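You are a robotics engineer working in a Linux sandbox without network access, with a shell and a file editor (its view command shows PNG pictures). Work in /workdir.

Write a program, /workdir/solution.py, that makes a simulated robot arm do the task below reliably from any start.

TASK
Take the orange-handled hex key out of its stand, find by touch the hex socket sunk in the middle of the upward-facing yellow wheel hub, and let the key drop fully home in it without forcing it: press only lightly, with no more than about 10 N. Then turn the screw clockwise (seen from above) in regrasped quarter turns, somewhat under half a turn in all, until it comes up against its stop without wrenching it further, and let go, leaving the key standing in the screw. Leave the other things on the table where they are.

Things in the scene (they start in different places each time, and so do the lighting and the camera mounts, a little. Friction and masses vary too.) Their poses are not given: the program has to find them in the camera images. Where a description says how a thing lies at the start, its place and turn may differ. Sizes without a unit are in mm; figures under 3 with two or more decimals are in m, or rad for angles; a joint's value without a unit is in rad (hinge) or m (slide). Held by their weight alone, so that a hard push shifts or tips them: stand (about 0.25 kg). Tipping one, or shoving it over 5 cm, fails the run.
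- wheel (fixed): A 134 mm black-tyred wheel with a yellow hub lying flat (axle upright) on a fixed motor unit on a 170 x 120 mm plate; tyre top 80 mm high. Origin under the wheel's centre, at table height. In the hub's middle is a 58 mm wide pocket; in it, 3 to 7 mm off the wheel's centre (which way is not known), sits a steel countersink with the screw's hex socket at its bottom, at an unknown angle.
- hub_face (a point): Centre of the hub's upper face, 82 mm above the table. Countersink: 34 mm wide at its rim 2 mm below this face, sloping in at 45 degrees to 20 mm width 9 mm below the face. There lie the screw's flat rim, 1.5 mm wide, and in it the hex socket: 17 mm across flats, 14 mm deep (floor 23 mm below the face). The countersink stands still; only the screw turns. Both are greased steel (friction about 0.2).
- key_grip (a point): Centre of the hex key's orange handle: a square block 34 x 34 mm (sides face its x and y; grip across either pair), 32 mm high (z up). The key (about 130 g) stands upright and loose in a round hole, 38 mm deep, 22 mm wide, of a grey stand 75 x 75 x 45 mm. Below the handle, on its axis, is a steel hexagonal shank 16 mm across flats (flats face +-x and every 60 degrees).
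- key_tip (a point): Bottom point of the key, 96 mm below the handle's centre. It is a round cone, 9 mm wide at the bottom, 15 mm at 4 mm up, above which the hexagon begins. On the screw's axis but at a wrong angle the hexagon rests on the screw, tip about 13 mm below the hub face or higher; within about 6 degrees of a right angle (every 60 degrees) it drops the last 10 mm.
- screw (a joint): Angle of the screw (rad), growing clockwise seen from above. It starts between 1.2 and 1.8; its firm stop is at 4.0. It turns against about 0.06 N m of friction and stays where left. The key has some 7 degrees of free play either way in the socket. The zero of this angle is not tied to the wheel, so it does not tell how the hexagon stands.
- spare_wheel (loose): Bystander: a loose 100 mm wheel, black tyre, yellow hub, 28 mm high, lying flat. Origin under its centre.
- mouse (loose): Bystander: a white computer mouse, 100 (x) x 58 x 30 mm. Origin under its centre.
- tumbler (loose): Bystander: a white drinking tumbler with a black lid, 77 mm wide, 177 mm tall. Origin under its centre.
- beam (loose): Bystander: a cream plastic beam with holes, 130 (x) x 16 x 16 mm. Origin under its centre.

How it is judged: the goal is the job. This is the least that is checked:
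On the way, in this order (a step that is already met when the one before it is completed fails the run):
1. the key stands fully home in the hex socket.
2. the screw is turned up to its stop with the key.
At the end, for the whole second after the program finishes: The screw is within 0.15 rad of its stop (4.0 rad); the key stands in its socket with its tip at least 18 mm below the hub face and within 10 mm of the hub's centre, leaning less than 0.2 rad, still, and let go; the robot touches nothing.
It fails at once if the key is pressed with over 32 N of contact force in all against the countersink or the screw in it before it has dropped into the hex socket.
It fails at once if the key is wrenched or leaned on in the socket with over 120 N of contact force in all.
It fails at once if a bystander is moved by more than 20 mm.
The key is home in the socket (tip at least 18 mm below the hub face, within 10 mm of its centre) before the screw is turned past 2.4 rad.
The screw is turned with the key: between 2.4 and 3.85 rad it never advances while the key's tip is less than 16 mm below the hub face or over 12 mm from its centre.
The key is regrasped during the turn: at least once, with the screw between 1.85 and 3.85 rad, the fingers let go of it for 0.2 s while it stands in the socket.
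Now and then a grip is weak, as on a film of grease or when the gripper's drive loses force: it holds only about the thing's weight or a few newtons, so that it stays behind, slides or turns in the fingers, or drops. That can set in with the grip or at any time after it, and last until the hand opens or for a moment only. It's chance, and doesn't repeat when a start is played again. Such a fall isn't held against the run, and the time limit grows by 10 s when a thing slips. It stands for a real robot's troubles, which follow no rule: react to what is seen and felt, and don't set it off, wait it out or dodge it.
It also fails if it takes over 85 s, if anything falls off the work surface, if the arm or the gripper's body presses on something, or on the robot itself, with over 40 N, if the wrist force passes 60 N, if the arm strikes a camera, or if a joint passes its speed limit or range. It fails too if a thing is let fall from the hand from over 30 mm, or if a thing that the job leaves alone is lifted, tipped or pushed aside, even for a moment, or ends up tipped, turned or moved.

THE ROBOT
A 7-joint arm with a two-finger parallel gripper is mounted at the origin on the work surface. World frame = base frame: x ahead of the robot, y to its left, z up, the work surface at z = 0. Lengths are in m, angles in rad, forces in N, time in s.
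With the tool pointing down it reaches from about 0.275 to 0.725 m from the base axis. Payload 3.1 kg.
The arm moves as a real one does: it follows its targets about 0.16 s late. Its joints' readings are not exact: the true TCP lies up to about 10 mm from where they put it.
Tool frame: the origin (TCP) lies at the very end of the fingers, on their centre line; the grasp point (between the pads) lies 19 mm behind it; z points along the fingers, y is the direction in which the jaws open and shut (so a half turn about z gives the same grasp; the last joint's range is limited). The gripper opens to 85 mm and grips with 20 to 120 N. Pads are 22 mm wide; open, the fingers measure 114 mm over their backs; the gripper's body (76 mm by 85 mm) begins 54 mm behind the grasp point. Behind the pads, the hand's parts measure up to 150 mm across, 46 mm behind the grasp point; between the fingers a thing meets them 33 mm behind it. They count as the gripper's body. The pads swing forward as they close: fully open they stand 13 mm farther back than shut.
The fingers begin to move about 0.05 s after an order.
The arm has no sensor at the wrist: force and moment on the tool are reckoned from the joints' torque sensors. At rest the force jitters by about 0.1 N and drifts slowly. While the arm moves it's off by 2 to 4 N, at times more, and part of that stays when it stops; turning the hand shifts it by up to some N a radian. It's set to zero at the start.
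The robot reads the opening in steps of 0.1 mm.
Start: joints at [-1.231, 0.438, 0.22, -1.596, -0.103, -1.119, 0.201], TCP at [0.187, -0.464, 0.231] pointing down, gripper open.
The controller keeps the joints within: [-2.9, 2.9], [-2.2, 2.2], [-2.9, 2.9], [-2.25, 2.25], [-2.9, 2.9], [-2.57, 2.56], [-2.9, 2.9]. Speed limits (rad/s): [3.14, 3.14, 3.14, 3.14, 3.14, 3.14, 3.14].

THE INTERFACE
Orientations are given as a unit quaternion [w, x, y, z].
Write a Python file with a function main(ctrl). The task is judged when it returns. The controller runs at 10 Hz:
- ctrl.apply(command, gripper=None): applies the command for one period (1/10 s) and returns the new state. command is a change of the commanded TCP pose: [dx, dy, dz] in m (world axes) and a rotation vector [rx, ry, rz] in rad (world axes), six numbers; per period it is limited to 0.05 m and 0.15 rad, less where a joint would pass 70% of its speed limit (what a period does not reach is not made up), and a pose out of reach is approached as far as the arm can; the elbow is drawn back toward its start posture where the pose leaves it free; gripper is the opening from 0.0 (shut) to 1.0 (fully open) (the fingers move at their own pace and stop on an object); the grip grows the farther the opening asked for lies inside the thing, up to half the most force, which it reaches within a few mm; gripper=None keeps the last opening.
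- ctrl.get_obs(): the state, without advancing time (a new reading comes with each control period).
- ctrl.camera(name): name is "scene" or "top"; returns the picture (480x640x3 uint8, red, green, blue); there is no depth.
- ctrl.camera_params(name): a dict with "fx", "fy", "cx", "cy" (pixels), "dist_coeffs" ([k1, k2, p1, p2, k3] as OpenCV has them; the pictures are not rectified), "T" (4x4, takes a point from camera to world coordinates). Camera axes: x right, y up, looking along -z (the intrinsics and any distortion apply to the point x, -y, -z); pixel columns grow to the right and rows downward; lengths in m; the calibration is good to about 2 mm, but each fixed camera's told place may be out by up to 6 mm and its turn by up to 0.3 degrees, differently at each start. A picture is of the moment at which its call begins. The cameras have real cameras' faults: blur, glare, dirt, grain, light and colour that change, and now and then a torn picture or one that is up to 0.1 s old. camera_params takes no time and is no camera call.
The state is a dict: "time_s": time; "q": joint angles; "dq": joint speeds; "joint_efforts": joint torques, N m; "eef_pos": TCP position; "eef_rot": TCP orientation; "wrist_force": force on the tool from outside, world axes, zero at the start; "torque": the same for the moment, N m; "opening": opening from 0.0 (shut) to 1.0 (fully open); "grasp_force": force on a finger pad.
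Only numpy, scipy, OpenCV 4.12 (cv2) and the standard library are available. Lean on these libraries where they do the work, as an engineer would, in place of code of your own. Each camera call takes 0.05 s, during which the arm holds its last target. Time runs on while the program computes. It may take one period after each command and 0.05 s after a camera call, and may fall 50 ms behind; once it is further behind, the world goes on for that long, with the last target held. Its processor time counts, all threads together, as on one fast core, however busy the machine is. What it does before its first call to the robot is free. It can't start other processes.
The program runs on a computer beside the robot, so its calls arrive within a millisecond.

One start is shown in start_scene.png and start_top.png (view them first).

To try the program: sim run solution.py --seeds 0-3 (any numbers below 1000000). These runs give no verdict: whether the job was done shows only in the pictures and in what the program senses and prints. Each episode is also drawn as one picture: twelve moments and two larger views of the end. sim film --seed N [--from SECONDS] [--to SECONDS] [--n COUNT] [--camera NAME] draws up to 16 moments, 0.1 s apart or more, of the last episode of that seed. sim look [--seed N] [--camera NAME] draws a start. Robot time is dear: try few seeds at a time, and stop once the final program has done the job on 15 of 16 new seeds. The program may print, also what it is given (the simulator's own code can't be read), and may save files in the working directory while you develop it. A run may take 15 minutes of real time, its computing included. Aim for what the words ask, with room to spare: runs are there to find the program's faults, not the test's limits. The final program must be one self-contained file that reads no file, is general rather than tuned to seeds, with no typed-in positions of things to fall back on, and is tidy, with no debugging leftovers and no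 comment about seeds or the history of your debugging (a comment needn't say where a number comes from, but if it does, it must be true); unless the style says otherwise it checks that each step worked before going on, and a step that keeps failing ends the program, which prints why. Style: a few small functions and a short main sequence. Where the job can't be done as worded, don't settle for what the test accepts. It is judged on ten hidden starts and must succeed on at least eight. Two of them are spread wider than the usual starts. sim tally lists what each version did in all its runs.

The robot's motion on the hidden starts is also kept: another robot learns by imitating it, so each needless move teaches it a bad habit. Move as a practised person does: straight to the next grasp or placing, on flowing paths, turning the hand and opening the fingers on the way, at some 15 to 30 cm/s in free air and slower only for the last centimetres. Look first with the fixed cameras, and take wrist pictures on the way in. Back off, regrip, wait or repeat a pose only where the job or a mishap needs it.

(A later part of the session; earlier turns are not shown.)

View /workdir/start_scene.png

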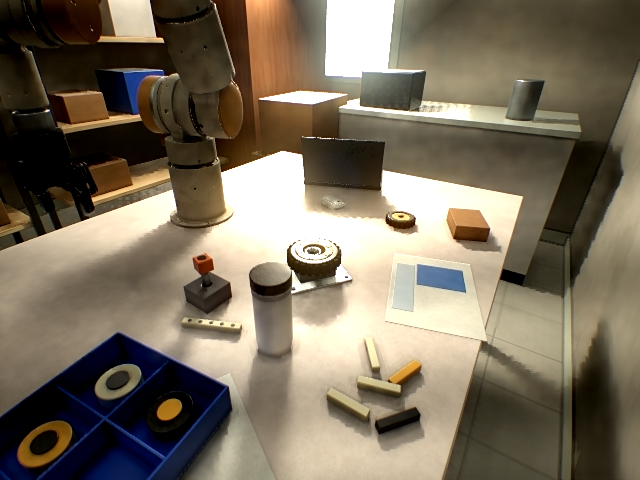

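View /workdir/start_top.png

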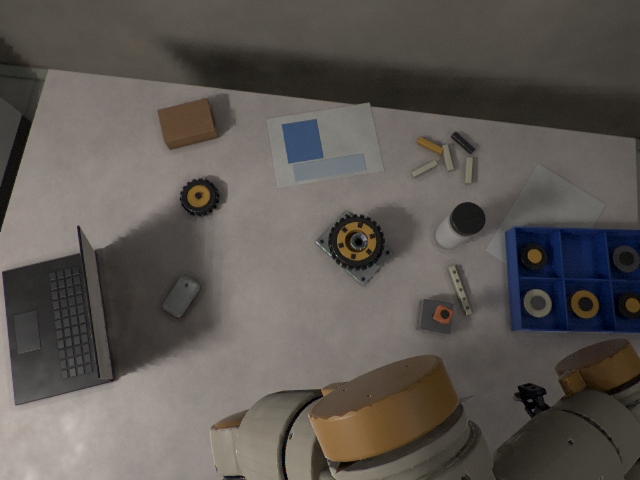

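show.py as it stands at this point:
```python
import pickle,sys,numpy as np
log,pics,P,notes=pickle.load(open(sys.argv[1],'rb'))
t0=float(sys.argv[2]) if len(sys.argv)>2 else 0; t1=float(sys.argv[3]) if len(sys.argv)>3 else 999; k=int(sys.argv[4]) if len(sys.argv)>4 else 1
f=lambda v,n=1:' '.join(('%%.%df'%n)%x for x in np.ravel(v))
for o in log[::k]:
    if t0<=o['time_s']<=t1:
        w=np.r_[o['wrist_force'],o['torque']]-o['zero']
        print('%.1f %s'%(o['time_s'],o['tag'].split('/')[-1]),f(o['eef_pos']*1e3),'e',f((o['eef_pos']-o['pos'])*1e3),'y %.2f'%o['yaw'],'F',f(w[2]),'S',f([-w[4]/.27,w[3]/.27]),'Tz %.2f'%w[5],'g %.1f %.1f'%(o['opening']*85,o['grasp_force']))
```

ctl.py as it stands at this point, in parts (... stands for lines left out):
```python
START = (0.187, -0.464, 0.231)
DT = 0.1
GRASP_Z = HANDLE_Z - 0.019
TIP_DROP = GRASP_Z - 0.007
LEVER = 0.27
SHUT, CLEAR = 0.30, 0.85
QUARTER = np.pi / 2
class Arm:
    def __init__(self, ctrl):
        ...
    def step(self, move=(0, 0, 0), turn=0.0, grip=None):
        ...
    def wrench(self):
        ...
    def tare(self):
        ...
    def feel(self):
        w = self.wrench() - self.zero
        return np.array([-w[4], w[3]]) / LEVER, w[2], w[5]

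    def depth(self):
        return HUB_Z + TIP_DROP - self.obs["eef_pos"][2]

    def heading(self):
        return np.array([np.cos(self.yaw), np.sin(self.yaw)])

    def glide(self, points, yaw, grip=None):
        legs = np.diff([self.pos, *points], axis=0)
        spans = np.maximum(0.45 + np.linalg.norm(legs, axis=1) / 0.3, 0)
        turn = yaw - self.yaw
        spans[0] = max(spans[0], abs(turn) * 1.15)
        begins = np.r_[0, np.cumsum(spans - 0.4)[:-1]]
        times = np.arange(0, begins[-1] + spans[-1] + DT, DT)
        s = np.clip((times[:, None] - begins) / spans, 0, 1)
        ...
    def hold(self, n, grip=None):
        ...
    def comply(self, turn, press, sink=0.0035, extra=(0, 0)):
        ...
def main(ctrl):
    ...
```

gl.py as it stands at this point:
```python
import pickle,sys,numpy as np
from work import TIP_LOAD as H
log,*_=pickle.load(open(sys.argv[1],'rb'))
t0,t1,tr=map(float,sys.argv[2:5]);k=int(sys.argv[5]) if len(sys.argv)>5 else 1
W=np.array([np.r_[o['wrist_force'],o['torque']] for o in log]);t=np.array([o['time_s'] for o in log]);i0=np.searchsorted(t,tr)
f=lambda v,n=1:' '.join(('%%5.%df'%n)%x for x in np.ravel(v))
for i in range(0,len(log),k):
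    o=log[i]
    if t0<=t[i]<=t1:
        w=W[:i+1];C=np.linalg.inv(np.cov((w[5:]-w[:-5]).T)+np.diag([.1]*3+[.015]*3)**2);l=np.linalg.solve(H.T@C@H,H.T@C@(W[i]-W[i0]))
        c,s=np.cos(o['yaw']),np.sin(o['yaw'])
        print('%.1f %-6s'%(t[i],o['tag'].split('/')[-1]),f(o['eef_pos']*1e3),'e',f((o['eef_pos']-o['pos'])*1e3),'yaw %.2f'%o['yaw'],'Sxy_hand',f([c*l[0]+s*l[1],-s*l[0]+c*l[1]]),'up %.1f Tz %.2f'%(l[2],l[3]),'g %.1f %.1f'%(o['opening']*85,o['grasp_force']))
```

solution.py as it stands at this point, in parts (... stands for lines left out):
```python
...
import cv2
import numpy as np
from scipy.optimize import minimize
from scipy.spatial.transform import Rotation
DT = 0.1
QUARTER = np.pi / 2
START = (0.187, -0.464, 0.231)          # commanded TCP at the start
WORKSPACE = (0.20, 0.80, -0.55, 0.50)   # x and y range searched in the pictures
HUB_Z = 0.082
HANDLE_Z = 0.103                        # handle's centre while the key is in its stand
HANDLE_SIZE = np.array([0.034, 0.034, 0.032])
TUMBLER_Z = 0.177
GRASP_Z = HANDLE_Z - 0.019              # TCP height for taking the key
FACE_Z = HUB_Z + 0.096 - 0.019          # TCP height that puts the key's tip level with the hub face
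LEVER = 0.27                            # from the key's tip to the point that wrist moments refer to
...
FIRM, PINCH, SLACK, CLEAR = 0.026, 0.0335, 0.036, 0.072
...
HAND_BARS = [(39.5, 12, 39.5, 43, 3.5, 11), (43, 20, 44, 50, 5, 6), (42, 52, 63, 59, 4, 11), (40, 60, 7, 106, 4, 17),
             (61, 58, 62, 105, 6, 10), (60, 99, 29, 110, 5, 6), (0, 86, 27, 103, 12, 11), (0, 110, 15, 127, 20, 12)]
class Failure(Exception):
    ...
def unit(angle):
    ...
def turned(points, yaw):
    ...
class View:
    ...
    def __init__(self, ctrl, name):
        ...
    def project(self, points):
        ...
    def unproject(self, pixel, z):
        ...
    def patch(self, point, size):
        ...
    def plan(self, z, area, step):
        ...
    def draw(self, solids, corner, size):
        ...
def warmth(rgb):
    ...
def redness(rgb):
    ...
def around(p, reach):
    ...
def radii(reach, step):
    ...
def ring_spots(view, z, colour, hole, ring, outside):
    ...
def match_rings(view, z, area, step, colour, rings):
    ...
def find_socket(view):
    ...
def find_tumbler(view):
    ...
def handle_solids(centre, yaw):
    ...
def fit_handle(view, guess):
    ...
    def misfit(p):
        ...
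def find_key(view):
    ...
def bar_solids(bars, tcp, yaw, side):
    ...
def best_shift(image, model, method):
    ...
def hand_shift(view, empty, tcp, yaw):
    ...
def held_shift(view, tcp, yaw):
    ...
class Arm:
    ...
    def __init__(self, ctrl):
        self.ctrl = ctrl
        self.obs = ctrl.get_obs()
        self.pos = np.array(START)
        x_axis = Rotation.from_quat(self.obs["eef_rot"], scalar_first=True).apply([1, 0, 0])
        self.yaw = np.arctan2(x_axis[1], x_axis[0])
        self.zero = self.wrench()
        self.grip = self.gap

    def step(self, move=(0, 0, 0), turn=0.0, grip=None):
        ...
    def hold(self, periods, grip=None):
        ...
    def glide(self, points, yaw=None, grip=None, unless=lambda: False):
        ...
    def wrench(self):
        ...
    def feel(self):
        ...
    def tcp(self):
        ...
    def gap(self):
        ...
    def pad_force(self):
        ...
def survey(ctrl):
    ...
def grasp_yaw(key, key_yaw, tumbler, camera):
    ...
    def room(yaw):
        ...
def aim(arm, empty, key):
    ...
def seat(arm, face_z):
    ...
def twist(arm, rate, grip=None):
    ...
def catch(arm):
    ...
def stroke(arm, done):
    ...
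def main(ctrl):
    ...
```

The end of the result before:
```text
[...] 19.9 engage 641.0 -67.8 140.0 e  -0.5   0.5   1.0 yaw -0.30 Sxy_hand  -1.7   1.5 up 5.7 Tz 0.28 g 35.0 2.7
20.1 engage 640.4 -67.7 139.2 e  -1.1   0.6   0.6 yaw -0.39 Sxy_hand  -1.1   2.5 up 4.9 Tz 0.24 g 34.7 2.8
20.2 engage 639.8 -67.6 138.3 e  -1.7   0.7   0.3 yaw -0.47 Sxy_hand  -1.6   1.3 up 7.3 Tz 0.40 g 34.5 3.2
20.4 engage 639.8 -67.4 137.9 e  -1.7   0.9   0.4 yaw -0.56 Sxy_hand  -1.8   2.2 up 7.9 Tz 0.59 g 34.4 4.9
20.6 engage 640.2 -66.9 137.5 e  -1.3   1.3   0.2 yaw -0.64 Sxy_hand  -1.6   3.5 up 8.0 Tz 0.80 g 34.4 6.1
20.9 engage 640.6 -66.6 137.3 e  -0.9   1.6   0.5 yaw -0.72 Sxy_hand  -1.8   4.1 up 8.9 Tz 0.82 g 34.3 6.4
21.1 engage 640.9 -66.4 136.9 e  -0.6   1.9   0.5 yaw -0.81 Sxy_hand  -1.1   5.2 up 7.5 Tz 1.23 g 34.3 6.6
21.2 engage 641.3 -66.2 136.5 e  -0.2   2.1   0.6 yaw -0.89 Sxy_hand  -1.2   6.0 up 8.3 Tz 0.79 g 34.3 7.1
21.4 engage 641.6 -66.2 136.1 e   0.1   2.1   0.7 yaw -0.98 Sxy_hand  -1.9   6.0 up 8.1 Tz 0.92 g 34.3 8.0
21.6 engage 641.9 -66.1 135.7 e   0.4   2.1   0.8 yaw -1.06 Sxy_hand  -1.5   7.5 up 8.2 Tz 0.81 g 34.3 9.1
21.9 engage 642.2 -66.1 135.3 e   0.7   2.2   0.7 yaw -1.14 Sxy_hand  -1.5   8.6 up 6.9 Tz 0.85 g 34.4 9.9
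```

```bash
cd /workdir && python3 gl.py data/r_2564866.pkl 12.5 24 12.2 2 | cut -c1-130; for s in 2579627 2709924; do echo; python3 show.py data/r_$s.pkl 0 40 10 | cut -c1-20 | tr '\n' ' '; done; grep -n "def " solution.py
```

```text
12.5 tap    569.4 151.7 158.4 e   0.2   0.4   0.9 yaw 1.42 Sxy_hand  -0.6   0.6 up -0.1 Tz 0.03 g 33.2 59.7
12.7 tap    569.4 151.7 157.6 e   0.2   0.4   0.9 yaw 1.42 Sxy_hand  -1.0   0.7 up 0.2 Tz 0.06 g 33.2 59.7
12.9 tap    569.4 151.7 156.8 e   0.2   0.4   0.9 yaw 1.42 Sxy_hand  -0.7   0.8 up 0.2 Tz 0.01 g 33.2 59.7
13.1 tap    569.6 152.0 156.1 e   0.4   0.7   1.0 yaw 1.42 Sxy_hand  -0.3   0.6 up 1.1 Tz 0.06 g 33.2 59.7
13.3 tap    569.8 152.2 155.5 e   0.6   0.9   1.2 yaw 1.42 Sxy_hand   0.7  -0.3 up 2.8 Tz 0.14 g 33.2 59.8
13.5 tap    570.0 152.5 154.9 e   0.8   1.2  -0.3 yaw 1.42 Sxy_hand   1.9  -0.4 up 4.8 Tz 0.12 g 33.2 60.2
13.7 hop    570.1 152.5 155.0 e   0.4   0.2  -0.6 yaw 1.42 Sxy_hand   0.9   0.4 up 1.4 Tz 0.15 g 33.2 60.0
13.9 hop    570.5 152.8 155.9 e  -0.4  -1.5   0.2 yaw 1.42 Sxy_hand  -1.0   0.1 up 0.2 Tz 0.16 g 33.2 59.7
14.1 hop    571.2 154.6 155.7 e  -0.3  -0.6   0.0 yaw 1.42 Sxy_hand  -0.8   0.3 up 0.1 Tz 0.09 g 33.2 59.7
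14.3 tap    571.4 155.3 155.8 e  -0.0   0.1   0.6 yaw 1.42 Sxy_hand  -1.0   0.3 up 0.1 Tz 0.10 g 33.2 59.7
14.5 tap    571.2 155.8 155.3 e  -0.3   0.5   0.8 yaw 1.42 Sxy_hand  -0.7   0.7 up 0.1 Tz 0.03 g 33.2 59.7
14.7 tap    570.7 156.2 154.6 e  -0.7   0.9   0.9 yaw 1.42 Sxy_hand  -1.1   0.8 up -0.2 Tz 0.08 g 33.2 59.7
14.9 tap    571.3 155.7 154.0 e  -0.1   0.5   1.1 yaw 1.42 Sxy_hand  -0.5   0.5 up 0.2 Tz 0.06 g 33.2 59.7
15.1 tap    572.0 155.8 153.3 e   0.5   0.6   1.3 yaw 1.42 Sxy_hand  -0.7   1.6 up 0.3 Tz -0.03 g 33.2 59.7
15.3 tap    572.4 155.9 152.7 e   1.0   0.7   1.4 yaw 1.42 Sxy_hand  -0.2   1.4 up 0.2 Tz -0.09 g 33.2 59.7
15.5 tap    572.9 155.9 152.1 e   1.4   0.7   1.6 yaw 1.42 Sxy_hand  -0.1   1.2 up 0.5 Tz -0.05 g 33.2 59.7
15.7 tap    572.6 156.2 151.1 e   1.2   1.0   1.5 yaw 1.42 Sxy_hand   1.7   0.3 up 2.8 Tz -0.02 g 33.2 59.9
15.9 tap    572.6 156.5 150.4 e   1.1   1.3  -0.3 yaw 1.42 Sxy_hand   4.0   0.1 up 4.9 Tz -0.11 g 33.2 60.2
16.1 engage 572.1 155.3 150.3 e   0.3  -0.4  -0.5 yaw 1.42 Sxy_hand   0.7   0.9 up 1.1 Tz -0.09 g 33.7 5.7
16.3 engage 571.4 154.9 150.2 e  -1.4  -1.6  -0.5 yaw 1.42 Sxy_hand   0.7   0.1 up 1.9 Tz -0.00 g 33.7 5.8
16.5 engage 572.2 155.4 150.3 e  -1.1  -1.5   0.2 yaw 1.42 Sxy_hand  -1.4  -0.5 up 0.5 Tz 0.26 g 33.7 5.7
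16.7 engage 572.8 155.8 150.0 e  -0.5  -1.0   1.3 yaw 1.42 Sxy_hand  -0.6   0.1 up 4.2 Tz 0.00 g 33.7 6.8
16.9 engage 572.9 156.8 149.5 e  -0.4  -0.1   1.3 yaw 1.38 Sxy_hand  -1.4  -0.7 up 7.8 Tz 0.11 g 33.7 7.3
17.1 engage 572.9 157.6 149.0 e  -0.4   0.7   1.3 yaw 1.29 Sxy_hand  -0.9   0.1 up 5.5 Tz 0.07 g 33.7 7.1
17.3 engage 573.1 157.7 148.2 e  -0.2   0.8   1.3 yaw 1.24 Sxy_hand  -0.1  -0.7 up 4.8 Tz -0.03 g 33.7 7.1
17.5 engage 573.3 157.5 147.5 e   0.0   0.6   1.1 yaw 1.17 Sxy_hand  -0.3  -0.7 up 7.7 Tz 0.08 g 33.7 7.4
17.7 engage 573.6 157.5 147.2 e   0.3   0.6   1.2 yaw 1.09 Sxy_hand  -0.3  -1.2 up 8.2 Tz 0.12 g 33.7 7.5
17.9 engage 573.9 157.3 147.0 e   0.6   0.4   1.3 yaw 1.00 Sxy_hand   0.3  -1.6 up 7.6 Tz 0.04 g 33.7 6.5
18.1 engage 574.1 157.2 146.8 e   0.9   0.3   1.4 yaw 0.92 Sxy_hand  -1.0  -1.7 up 8.5 Tz 0.19 g 33.7 6.5
18.3 engage 574.4 157.0 146.7 e   1.1   0.1   1.4 yaw 0.83 Sxy_hand   0.3  -1.4 up 10.5 Tz -0.04 g 33.8 6.9
18.5 engage 574.6 156.8 146.7 e   1.3  -0.0   1.0 yaw 0.75 Sxy_hand  -0.2  -2.2 up 9.0 Tz 0.11 g 33.8 7.1
18.7 engage 574.8 156.7 146.7 e   1.5  -0.2   1.3 yaw 0.67 Sxy_hand  -0.3  -2.1 up 8.4 Tz -0.05 g 33.8 7.0
18.9 engage 574.9 156.5 146.6 e   1.7  -0.4   1.5 yaw 0.58 Sxy_hand  -0.1  -2.3 up 9.6 Tz -0.00 g 33.8 7.8
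19.1 engage 575.1 156.3 146.5 e   1.8  -0.5   1.2 yaw 0.50 Sxy_hand  -0.8  -2.2 up 9.7 Tz -0.09 g 34.0 8.0
19.3 engage 575.2 156.2 146.5 e   1.9  -0.7   1.2 yaw 0.41 Sxy_hand  -0.5  -3.1 up 9.1 Tz -0.10 g 34.0 8.1
19.5 engage 575.3 156.0 146.4 e   2.0  -0.9   1.1 yaw 0.33 Sxy_hand  -0.4  -3.9 up 9.2 Tz -0.07 g 34.0 8.6
19.7 engage 575.3 155.9 146.3 e   2.0  -1.0   1.1 yaw 0.25 Sxy_hand   0.1  -3.2 up 9.5 Tz -0.29 g 34.1 8.9
19.9 engage 575.4 155.8 146.3 e   2.1  -1.1   1.0 yaw 0.16 Sxy_hand  -0.9  -3.9 up 8.8 Tz -0.19 g 34.1 8.9
20.1 engage 575.4 155.7 146.2 e   2.1  -1.2   1.0 yaw 0.08 Sxy_hand  -1.0  -2.9 up 9.8 Tz -0.40 g 34.2 9.2
20.3 engage 575.4 155.6 146.1 e   2.1  -1.3   0.9 yaw -0.01 Sxy_hand  -1.8  -3.4 up 9.2 Tz -0.25 g 34.3 9.7
20.5 engage 575.4 155.5 146.0 e   2.1  -1.3   1.1 yaw -0.09 Sxy_hand  -0.2  -3.2 up 8.3 Tz -0.67 g 34.4 9.6
20.7 engage 575.3 155.6 145.8 e   2.1  -1.3   1.0 yaw -0.17 Sxy_hand  -1.1  -4.9 up 11.8 Tz -0.17 g 34.4 10.3
20.9 engage 575.1 155.6 145.9 e   1.8  -1.3   0.5 yaw -0.26 Sxy_hand  -1.1  -3.5 up 8.4 Tz -0.45 g 34.5 9.6
21.1 engage 574.9 155.6 145.8 e   1.6  -1.3   0.7 yaw -0.34 Sxy_hand  -0.3  -3.4 up 8.3 Tz -0.77 g 34.6 9.6
21.3 engage 574.8 155.7 145.7 e   1.6  -1.2   0.8 yaw -0.43 Sxy_hand  -0.6  -2.2 up 9.0 Tz -0.84 g 34.7 9.6
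21.5 engage 574.7 155.8 145.6 e   1.5  -1.1   0.6 yaw -0.51 Sxy_hand  -0.8  -2.4 up 9.6 Tz -1.00 g 34.8 9.4
21.7 engage 574.6 155.9 145.5 e   1.3  -1.0   0.4 yaw -0.59 Sxy_hand  -1.4  -2.0 up 8.5 Tz -0.94 g 34.8 8.9
21.9 engage 574.4 156.1 145.4 e   1.1  -0.7   0.7 yaw -0.68 Sxy_hand  -2.2  -1.5 up 7.7 Tz -0.96 g 34.9 8.7
22.1 engage 574.3 156.4 145.2 e   1.0  -0.5   0.9 yaw -0.76 Sxy_hand  -2.9  -1.4 up 10.3 Tz -0.89 g 35.0 8.7
22.3 engage 574.3 156.6 145.1 e   1.0  -0.3   0.4 yaw -0.85 Sxy_hand  -2.3  -1.2 up 11.4 Tz -1.02 g 35.0 8.3
22.5 engage 574.2 156.8 145.1 e   0.9  -0.1  -0.1 yaw -0.93 Sxy_hand  -2.3  -2.1 up 7.4 Tz -0.94 g 35.0 7.8
22.7 engage 574.1 157.1 145.0 e   0.8   0.3   0.4 yaw -1.01 Sxy_hand  -2.5  -0.5 up 7.0 Tz -1.18 g 35.1 7.0
22.9 engage 574.0 157.3 144.8 e   0.7   0.5   0.7 yaw -1.10 Sxy_hand  -2.7  -1.0 up 8.6 Tz -1.18 g 35.1 6.4
23.1 engage 573.9 157.6 144.6 e   0.7   0.8   0.5 yaw -1.18 Sxy_hand  -3.9  -0.5 up 9.4 Tz -1.14 g 35.1 5.2
23.3 engage 573.6 158.1 144.2 e   0.3   1.2   0.1 yaw -1.27 Sxy_hand  -5.1  -0.3 up 7.6 Tz -1.12 g 35.0 3.8
23.5 engage 573.7 158.0 144.1 e   0.4   1.1   0.6 yaw -1.35 Sxy_hand  -4.4   0.2 up 8.0 Tz -1.32 g 34.9 4.4
23.7 engage 573.2 158.2 143.5 e  -0.1   1.4   0.4 yaw -1.43 Sxy_hand  -4.6  -0.7 up 6.9 Tz -1.17 g 34.7 3.2
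23.9 engage 572.8 158.1 142.9 e  -0.5   1.3   0.3 yaw -1.52 Sxy_hand  -4.8   0.3 up 8.1 Tz -1.41 g 34.5 3.0

0.3 glide 186.2 -459 1.3 glide 337.8 -310 2.3 glide 507.9 -135 3.4 glide 508.3 -130 4.5 glide 505.2 -129 5.5 glide 582.1 14.8 6.5 hold 606.3 61.3  7.5 seat 606.2 61.5  8.5 seat 606.3 61.6  9.5 seat 606.3 61.5  10.5 seat 606.3 61.6 11.5 seat 606.0 61.6 12.5 glide 602.1 62. 13.6 twist 601.7 61. 14.6 twist 604.4 63. 15.6 twist 605.3 64. 16.6 glide 604.6 64. 17.6 glide 605.1 63. 18.7 twist 607.0 60. 19.7 twist 607.9 60. 20.7 twist 609.0 61. 21.7 twist 610.0 61. 22.7 hold 610.1 61.2 
0.3 glide 186.3 -459 1.3 glide 384.8 -368 2.3 hold 502.5 -313. 3.4 hold 500.6 -304. 4.4 glide 502.7 -290 5.4 glide 523.2 -6.7 6.5 glide 530.7 75.7 7.5 seat 530.8 75.8  8.5 seat 530.8 75.8  9.5 seat 530.8 75.8  10.5 seat 531.0 75.6 11.5 seat 532.2 75.9 12.5 seat 530.2 74.3 13.5 seat 529.1 72.6 14.5 seat 528.6 71.6 15.5 seat 527.2 69.8 16.5 seat 528.8 70.2 17.5 glide 527.5 71. 18.5 twist 528.9 72. 19.6 twist 530.2 75. 20.6 twist 534.5 80. 21.6 glide 535.2 79. 22.6 glide 535.7 78. 23.6 twist 535.9 75. 24.6 twist 537.0 75. 25.6 twist 537.6 76. 26.6 hold 536.9 76.1 32:def unit(angle):
36:def turned(points, yaw):
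45:    def __init__(self, ctrl, name):
53:    def project(self, points):
57:    def unproject(self, pixel, z):
61:    def patch(self, point, size):
66:    def plan(self, z, area, step):
74:    def draw(self, solids, corner, size):
83:def warmth(rgb):
87:def redness(rgb):
91:def around(p, reach):
95:def radii(reach, step):
100:def ring_spots(view, z, colour, hole, ring, outside):
112:def match_rings(view, z, area, step, colour, rings):
124:def find_socket(view):
137:def find_tumbler(view):
142:def handle_solids(centre, yaw):
149:def fit_handle(view, guess):
155:    def misfit(p):
167:def find_key(view):
176:def bar_solids(bars, tcp, yaw, side):
183:def best_shift(image, model, method):
190:def hand_shift(view, empty, tcp, yaw):
208:def held_shift(view, tcp, yaw):
224:    def __init__(self, ctrl):
233:    def step(self, move=(0, 0, 0), turn=0.0, grip=None):
239:    def hold(self, periods, grip=None):
243:    def glide(self, points, yaw=None, grip=None, unless=lambda: False):
258:    def wrench(self):
261:    def feel(self):
267:    def tcp(self):
271:    def gap(self):
275:    def pad_force(self):
281:def survey(ctrl):
290:def grasp_yaw(key, key_yaw, tumbler, camera):
295:    def room(yaw):
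303:def aim(arm, empty, key):
316:def seat(arm, face_z):
342:def twist(arm, rate, grip=None):
349:def catch(arm):
358:def stroke(arm, done):
370:def main(ctrl):
```

```bash
cd /workdir && sim film --help; sim film --seed 5 --from 16 --to 26 --n 6; sed -n 316,341p solution.py
```

```text
usage: sim film [-h] [--seed SEED] [--from START] [--to STOP] [--n N]
                [--camera CAMERA]

options:
  -h, --help       show this help message and exit
  --seed SEED
  --from START
  --to STOP
  --n N
  --camera CAMERA
picture: /workdir/pics/part_0_5.png
def seat(arm, face_z):
    """Lower the tip and follow the slopes it meets into the socket's mouth. False if it does not get there."""
    way, walled, touched, shallow = unit(arm.yaw), False, False, 0
    arm.zero = arm.wrench()
    for _ in range(170):
        side, down = arm.feel()
        push, depth = np.linalg.norm(side), face_z - arm.tcp[2]
        touched = touched or down > 1.6 or push > 0.6
        if not touched:
            arm.zero += 0.25 * (arm.wrench() - arm.zero)
        if depth > 0.018 and down < 2:
            return True
        wall = push > 0.6 + 0.26 * max(down, 0)
        if wall:
            if walled and side @ way < -0.3 * push and down > 2.5 and depth > 0.008:
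                return True
            way, walled = side / push, True
        shallow += down > 2.5 and depth < 0.005
        if shallow > 35:
            break
        slide = 0.003 if wall or down > 3.5 else 0
        sink = np.interp(down, [2, 4.5, 6, 10], [-0.0035, 0, 0, 0.004])
        arm.step(np.array([*(way * slide), sink]) * DT)
    return False
```

View /workdir/pics/part_0_5.png

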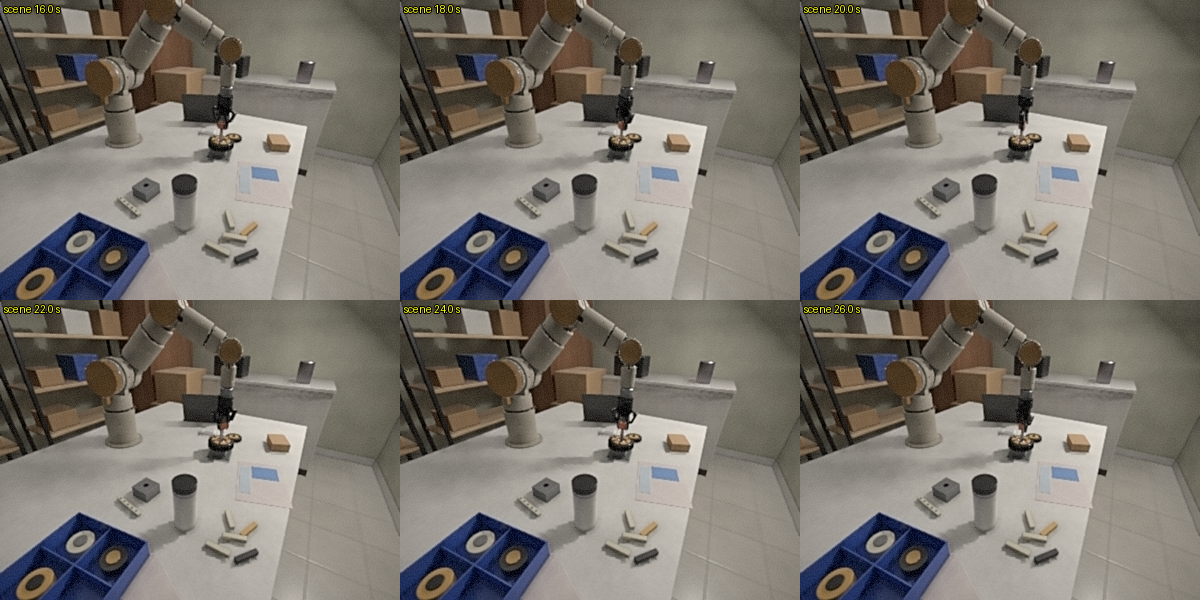

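```bash
cd /workdir && ls -la data; cat pl2.py | head -30; python3 -c "import matplotlib; print(matplotlib.__version__)"; cat ex1.py | tail -50
```

```text
total 91716
drwxr-xr-x 2 agent agent     4096 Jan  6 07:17 .
drwxr-xr-x 5 agent agent     4096 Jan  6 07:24 ..
-rw-r--r-- 1 agent agent 13011939 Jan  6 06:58 ex1.pkl
-rw-r--r-- 1 agent agent  7374592 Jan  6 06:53 g_2465333.pkl
-rw-r--r-- 1 agent agent  7374592 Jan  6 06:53 g_2640393.pkl
-rw-r--r-- 1 agent agent  9390262 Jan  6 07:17 r_2433296.pkl
-rw-r--r-- 1 agent agent  8526866 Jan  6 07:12 r_2465333.pkl
-rw-r--r-- 1 agent agent  9419532 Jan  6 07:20 r_2475893.pkl
-rw-r--r-- 1 agent agent  5743769 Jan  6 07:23 r_2564866.pkl
-rw-r--r-- 1 agent agent  8484353 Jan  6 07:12 r_2579627.pkl
-rw-r--r-- 1 agent agent  8515425 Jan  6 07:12 r_2709924.pkl
-rw-r--r-- 1 agent agent  4797759 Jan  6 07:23 r_2836532.pkl
-rw-r--r-- 1 agent agent  8362716 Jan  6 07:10 sweep.pkl
-rw-r--r-- 1 agent agent  2887349 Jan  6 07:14 x_2465333.pkl
from perc import *
import pickle
log,pics,P,hub,sink,k=pickle.load(open('data/ex1.pkl','rb'))
np.set_printoptions(precision=3,suppress=True,linewidth=200,floatmode='fixed')
for o in log[::2]:
    print('%.2f'%o['time_s'],o['tag'],o['joint_efforts'],o['dq'][4:],o['torque'])
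out=[]
for t in pics:
    v=View(pics[t]['scene'],P['scene']);e=pics[t]['obs']['eef_pos']
    z=HANDLE_Z if t in('start','hover','down','closed') else e[2]+HANDLE_Z-0.0937
    g=k[0] if t=='start' else e[:2]
    print(t,e,fit_handle(v,g,z))
    c=np.int32(v.project([*g,z])[0])
    out.append(cv2.resize(pics[t]['scene'][c[1]-50:c[1]+60,c[0]-35:c[0]+35],None,fx=4,fy=4,interpolation=cv2.INTER_CUBIC))
cv2.imwrite('pics/a.png',np.hstack(out)[...,::-1])
    score = np.minimum(ring - ring_mean(red, 0, 0.008, step), ring - ring_mean(red, 0.028, 0.040, step))
    return [fit_handle(view, p, z) + (score[(xy==p).all(-1)][0],) for p in peaks(score, xy, 3)]


def find_tumbler(view):
    step = 0.0025
    rgb, xy = view.plan(TUMBLER_Z, WORKSPACE, step)
    grey = np.log(rgb.max(-1) + 10)
    return match_rings(grey, xy, step, [(0.039, 0), (0.052, 1)], 0)

import pickle
def main(ctrl):
    log=[];pics={}
    def snap(tag):
        pics[tag]={n:ctrl.camera(n) for n in('top','scene')};pics[tag]['obs']=ctrl.get_obs()
    P={n:ctrl.camera_params(n) for n in('top','scene')}
    o=ctrl.get_obs()
    S=dict(p=o['eef_pos'].copy(),R=Rotation.from_quat(o['eef_rot'],scalar_first=True),tag='')
    log.append(dict(o,cp=S['p'].copy(),tag='0'))
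    snap('start')
    v=View(pics['start']['top'],P['top'])
    hub,q,sink,q2=find_socket(v);k=find_key(v)[0]
    print(hub,sink,k)
    def RR(yaw): return Rotation.from_euler('z',yaw)*Rotation.from_euler('x',np.pi)
    def step(p,R,g=None):
        o=ctrl.apply(np.r_[p-S['p'],(R*S['R'].inv()).as_rotvec()],g);S['p']=np.array(p);S['R']=R
        log.append(dict(o,cp=S['p'].copy(),cR=R.as_quat(),tag=S['tag'],g=g));return o
    def move(p,yaw,T,g=None):
        p0=S['p'];R0=S['R'];rv=(RR(yaw)*R0.inv()).as_rotvec();n=int(T*10)
        for i in range(1,n+1):
            s=i/n;s=s*s*(3-2*s);o=step(p0+(np.array(p)-p0)*s,Rotation.from_rotvec(rv*s)*R0,g)
        return o
    def hold(n,g=None):
        for i in range(n):o=step(S['p'],S['R'],g)
        return o
    m=S['R'].as_matrix();y0=np.arctan2(m[1,0],m[0,0]);print('yaw0',y0)
    yaw=k[1]+np.round((-0.6-k[1])/(np.pi/2))*np.pi/2
    S['tag']='go';move([*k[0],0.16],yaw,2.2);hold(5);snap('hover')
    S['tag']='down';move([*k[0],0.088],yaw,1.0);hold(5);snap('down')
    S['tag']='close'
    for g in np.r_[0.6,0.6,0.6,0.6,np.arange(0.58,0.3,-0.015)]:hold(1,g)
    hold(3);snap('closed')
    S['tag']='lift';move([*k[0],0.19],yaw,1.2);hold(5);snap('lift')
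    S['tag']='carry';move([*sink,0.175],yaw,1.5);hold(5);snap('over')
    S['tag']='touch';f0=hold(1)['wrist_force']
    for i in range(80):
        o=step(S['p']-[0,0,0.0005],S['R'])
        if o['wrist_force'][2]-f0[2]>6:break
    hold(8);snap('touch')
    pickle.dump((log,pics,P,hub,sink,k),open('data/ex1.pkl','wb'))
Traceback (most recent call last):
  File "<string>", line 1, in <module>
    import matplotlib; print(matplotlib.__version__)
    ^^^^^^^^^^^^^^^^^
ModuleNotFoundError: No module named 'matplotlib'
```

```bash
cd /workdir && cat > plt.py <<'E'
import numpy as np,cv2
COL=[(200,0,0),(0,150,0),(0,0,220),(0,160,200),(180,0,180),(90,90,90),(200,160,0)]
def panel(t,Y,title,w=1400,h=170,marks=()):
    im=np.full((h,w,3),255,np.uint8);Y=np.array(Y).reshape(len(t),-1);lo,hi=Y.min(),Y.max()+1e-9
    X=lambda x:50+(np.asarray(x)-t[0])/(t[-1]-t[0])*(w-60);V=lambda y:h-8-(y-lo)/(hi-lo)*(h-16)
    for s in range(int(t[0])+1,int(t[-1])+1):
        cv2.line(im,(int(X(s)),0),(int(X(s)),h),(230,230,230));cv2.putText(im,str(s),(int(X(s)),h-2),0,.35,(0,0,0))
    st=10**np.floor(np.log10((hi-lo)/1.5));st*=(2 if (hi-lo)/st>8 else .5 if (hi-lo)/st<3 else 1)
    for y in np.arange(np.ceil(lo/st),hi/st)*st:
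        cv2.line(im,(45,int(V(y))),(w,int(V(y))),(225,225,225) if abs(y)>1e-9 else (150,150,150));cv2.putText(im,'%.4g'%y,(0,int(V(y))+4),0,.35,(0,0,0))
    for x,s in marks: cv2.line(im,(int(X(x)),0),(int(X(x)),h),(160,160,255));cv2.putText(im,s,(int(X(x)),24),0,.4,(0,0,200))
    for k in range(Y.shape[1]):cv2.polylines(im,[np.int32(np.c_[X(t),V(Y[:,k])])],False,COL[k%7],1,cv2.LINE_AA)
    cv2.putText(im,title,(55,12),0,.45,(0,0,0));cv2.line(im,(0,h-1),(w,h-1),(0,0,0));return im
E
cat > dr.py <<'E'
import pickle,sys,numpy as np,cv2
from plt import panel
R=[]
for f in sys.argv[1:]:
    log,*_=pickle.load(open('data/r_%s.pkl'%f,'rb'));t=np.array([o['time_s'] for o in log]);g=lambda k:np.array([o[k] for o in log])
    M=g('torque');tags=[o['tag'].split('/')[-1] for o in log];mk=[(t[i],tags[i]) for i in range(1,len(t)) if tags[i]!=tags[i-1]]
    R+=[panel(t,np.c_[g('wrist_force')[:,:2],-M[:,1]/.27,M[:,0]/.27,M[:,2]*5],f+' Fx b Fy g Sx r Sy y 5Tz m',h=220,marks=mk),panel(t,g('q')[:,6],'q7',h=70)]
cv2.imwrite('pics/b.png',np.vstack(R))
E
python3 dr.py 2564866 2836532 2475893 2433296
```

View /workdir/pics/b.png

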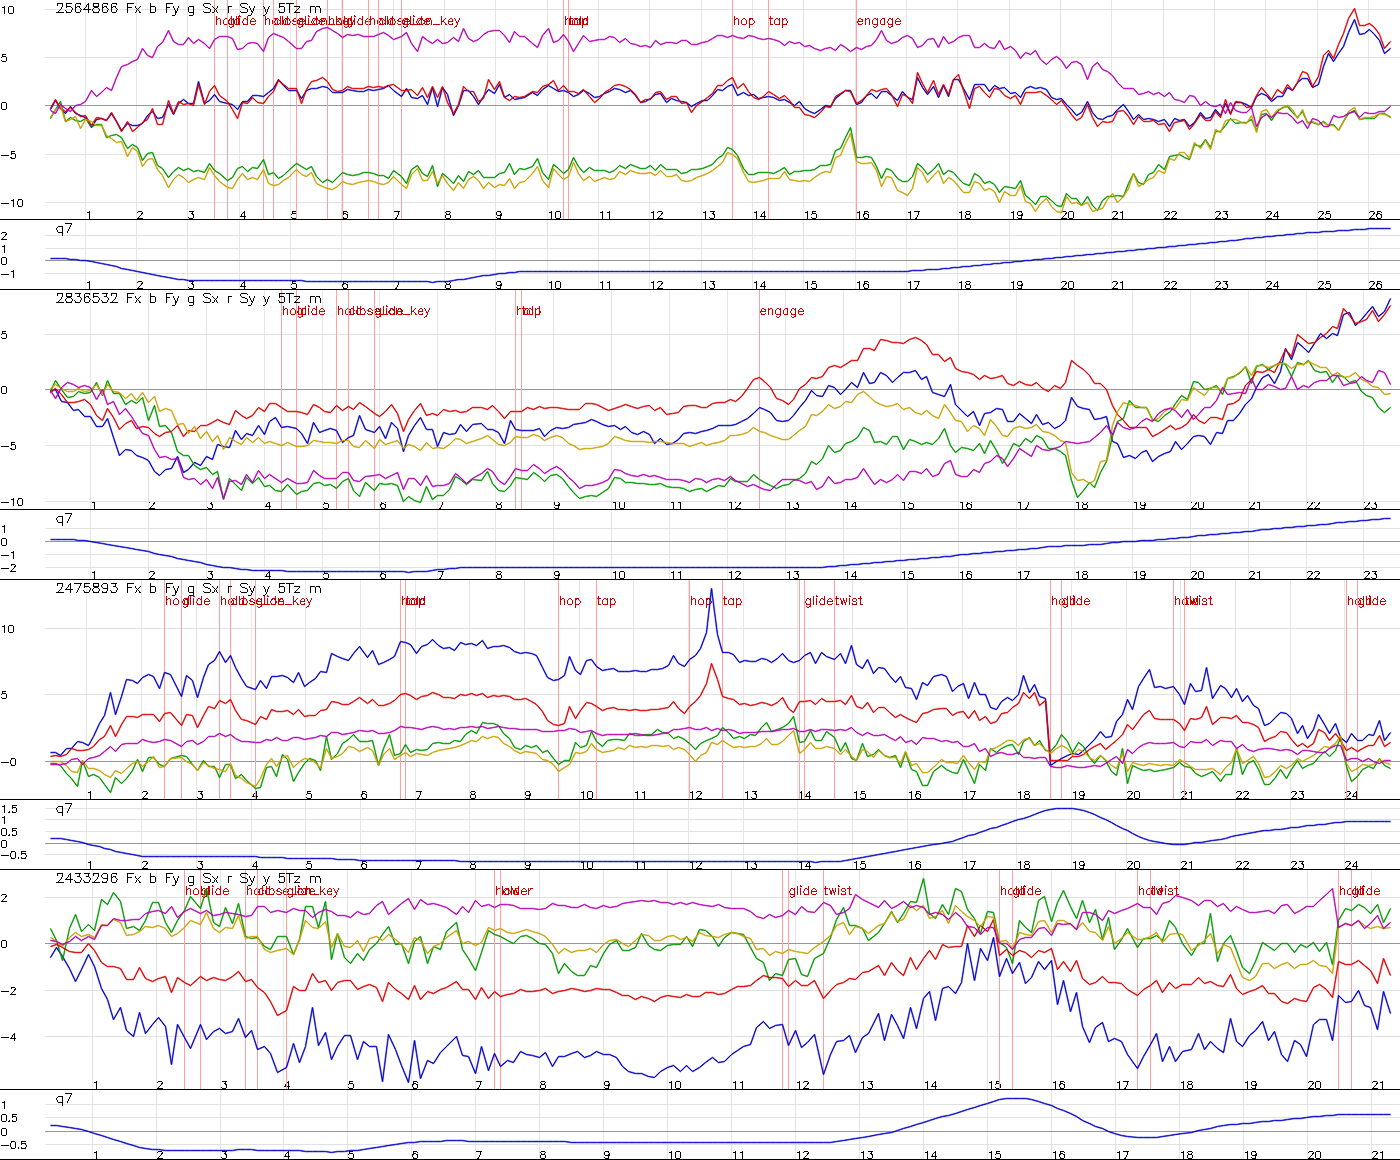

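```bash
cd /workdir && cat > dr2.py <<'E'
import pickle,sys,numpy as np,cv2
from plt import COL
rows=[]
for f in sys.argv[1:]:
    log,*_=pickle.load(open('data/r_%s.pkl'%f,'rb'));g=lambda k:np.array([o[k] for o in log])
    from scipy.spatial.transform import Rotation as Ro
    X=Ro.from_quat(g('eef_rot'),scalar_first=True).apply([1,0,0]);y=np.unwrap(np.arctan2(X[:,1],X[:,0]));print(f,y[0],y.max(),y[-1])
    W=np.c_[g('wrist_force'),g('torque')/.27];tags=[o['tag'] for o in log];row=[]
    for k in range(6):
        im=np.full((200,260,3),255,np.uint8);cv2.line(im,(0,100),(260,100),(200,200,200));cv2.rectangle(im,(0,0),(259,199),(0,0,0))
        for i in range(len(y)):
            c=(0,0,255) if 'engage' in tags[i] or 'twist' in tags[i] else (0,150,0) if i>70 else (255,0,0)
            cv2.circle(im,(int(60+(y[i]-y[0])*50),int(100-W[i,k]*8)),1,c,-1)
        row.append(im)
    rows.append(np.hstack(row))
cv2.imwrite('pics/b.png',np.vstack(rows))
E
python3 dr2.py 2564866 2836532 2475893 2433296 2579627 2709924 2465333
```

View /workdir/pics/b.png

```text
2564866 -1.186205423732972 1.4245672491649528 -2.187871912674772
2836532 -1.1861360741566729 2.1353231560244543 -1.749359637116782
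2475893 -1.1862519703745695 1.0401386264246237 -0.7417964996772174
2433296 -1.1863118130619101 1.0170155588970369 -0.1296964461173111
2579627 -1.1862726829119972 0.55074768401314 -0.681600577261496
2709924 -1.1862027776704314 0.5936751916439842 -0.5852488413739387
2465333 -1.1861882893083264 0.9366148826366326 -0.6777085141733996
```

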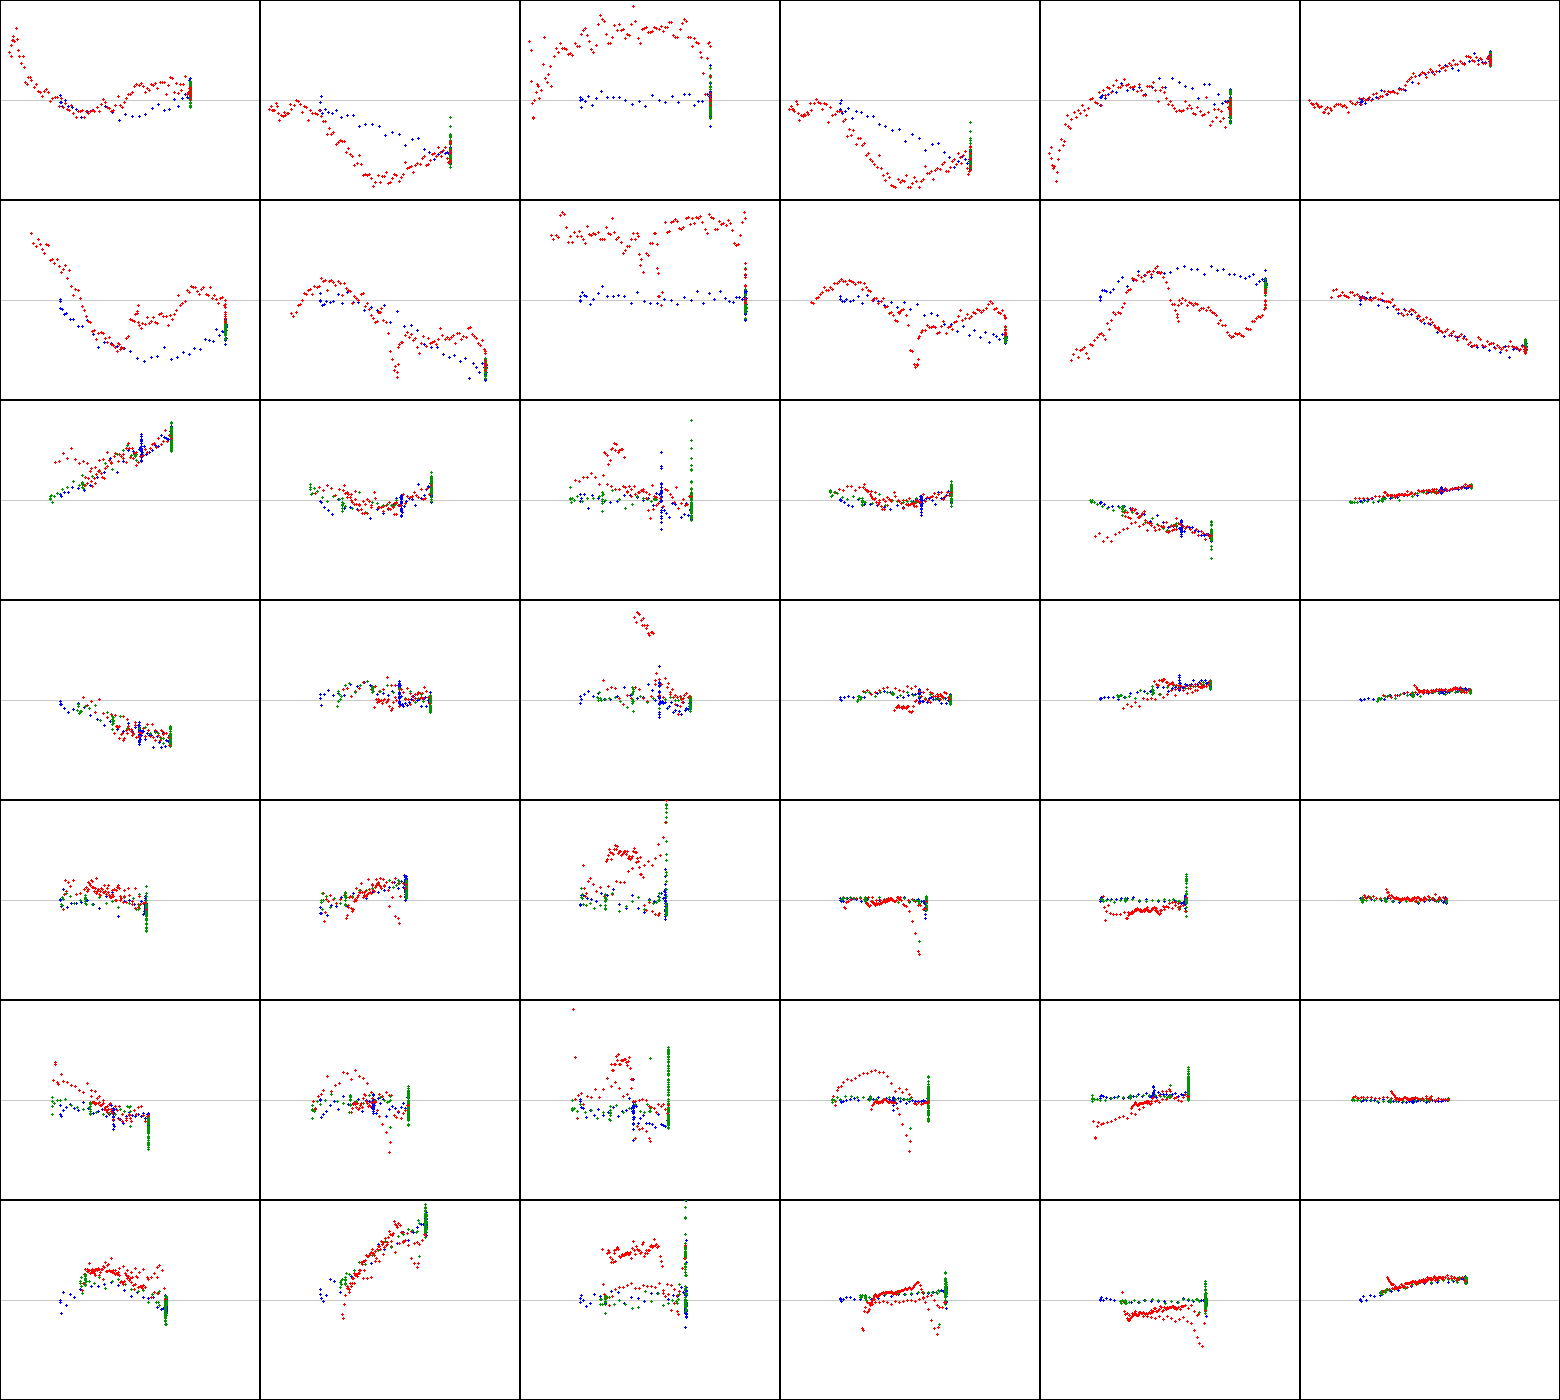

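```bash
cd /workdir && cp work.py work_v10.py && python3 - <<'E'
s=open('work.py').read()
s=s.replace('''        x_axis = Rotation.from_quat(self.obs["eef_rot"], scalar_first=True).apply([1, 0, 0])
        self.yaw = np.arctan2(x_axis[1], x_axis[0])
        self.grip = self.gap
        self.wrenches, self.pad_forces = [], []
''','''        self.yaw = np.arctan2(self.heading[1], self.heading[0])
        self.grip = self.gap
        self.wrenches, self.headings, self.pad_forces = [], [], []
        self.drift = np.zeros((2, 6))
''')
s=s.replace('''        self.pad_forces.append(self.pad_force)
''','''        self.headings.append(self.heading)
        self.pad_forces.append(self.pad_force)
''')
s=s.replace('''    def feel(self, periods):
        """Change over the last periods of the side force, upward force and torque on the key's tip.

        The wrist estimate drifts, but its six channels drift together: weighting them by the
        covariance seen so far cancels much of that.
        """
        w = np.array(self.wrenches)
''','''    def learn_drift(self):
        """Fit how the wrist estimate has shifted with the hand's heading on the way through free air."""
        headings = self.headings - np.mean(self.headings, axis=0)
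        self.drift = np.linalg.solve(headings.T @ headings + 0.1 * np.eye(2), headings.T @ self.wrenches)
        self.drift[:, 2] = 0

    def feel(self, periods):
        """Change over the last periods of the side force, upward force and torque on the key's tip.

        The errors of the six wrist channels go together: weighting by their covariance cancels much of them.
        """
        w = self.wrenches - self.headings @ self.drift
''')
s=s.replace('''    @property
    def gap(self):''','''    @property
    def heading(self):
        return Rotation.from_quat(self.obs["eef_rot"], scalar_first=True).apply([1, 0, 0])[:2]

    @property
    def gap(self):''')
open('work.py','w').write(s)
E
cat > gl.py <<'E'
import pickle,sys,numpy as np
from work import *
def replay(f):
    log,*_=pickle.load(open(f,'rb'))
    class C:
        i=-1
        def get_obs(s):return log[0]
        def apply(s,*a):s.i+=1;return log[s.i]
    a=Arm(C());done=False
    for i,o in enumerate(log):
        if not done and 'tap' in o['tag']:a.learn_drift();done=True
        a.step();yield i,o,a
if __name__=='__main__':
  t0,t1,tr=map(float,sys.argv[2:5]);k=int(sys.argv[5]) if len(sys.argv)>5 else 1
  f=lambda v,n=1:' '.join(('%%5.%df'%n)%x for x in np.ravel(v))
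  i0=None
  for i,o,a in replay(sys.argv[1]):
    t=o['time_s']
    if i0 is None and t>=tr:i0=i
    if t0<=t<=t1 and i%k==0:
        l,up,tz=a.feel(i-i0 if i0 else 0);c,s=a.heading
        print('%.1f %-6s'%(t,o['tag'].split('/')[-1]),f(o['eef_pos']*1e3),'e',f((o['eef_pos']-o['pos'])*1e3),'yaw %.2f'%o['yaw'],'S',f(l),'hand',f([c*l[0]+s*l[1],-s*l[0]+c*l[1]]),'up %.1f Tz %.2f'%(up,tz),'g %.1f %.1f'%(o['opening']*85,o['grasp_force']))
E
cat > dr.py <<'E'
import sys,numpy as np,cv2
from plt import panel
from gl import replay
R=[]
for f in sys.argv[1:]:
    T=[];Y=[];mk=[];last='';i0=None;Z=[]
    for i,o,a in replay(f if '/' in f else 'data/r_%s.pkl'%f):
        tag=o['tag'].split('/')[-1]
        if i0 is None and 'tap' in tag:i0=i+5
        if i0 is not None and i>i0:
            l,up,tz=a.feel(i-i0);T.append(o['time_s']);Y.append([*l,up,tz*10]);Z.append([*(o['eef_pos']*1e3),o['opening']*85,min(o['grasp_force'],15),o['yaw']*3])
            tag='/'.join(o['tag'].split('/')[-2:]) if 'twist' in tag else tag
            if tag!=last:mk.append((T[-1],tag[:6]))
            last=tag
    Z=np.array(Z);Z[:,:3]-=Z[len(Z)//2,:3];Z[:,3]=np.minimum(Z[:,3]-34,8);Z[:,2]=np.clip(Z[:,2],-15,15)
    R+=[panel(np.array(T),Y,f+' Sx b Sy g up r 10Tz y',h=190,marks=mk),panel(np.array(T),Z,'x b y g z r gap y pad m yaw grey',h=190)]
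cv2.imwrite('pics/b.png',np.vstack(R))
E
python3 dr.py 2564866 2836532 2475893 2433296
```

View /workdir/pics/b.png

```text
Traceback (most recent call last):
  File "/workdir/dr.py", line 15, in <module>
    Z=np.array(Z);Z[:,:3]-=Z[len(Z)//2,:3];Z[:,3]=np.minimum(Z[:,3]-34,8);Z[:,2]=np.clip(Z[:,2],-15,15)
                  ~^^^^^^
IndexError: too many indices for array: array is 1-dimensional, but 2 were indexed
```

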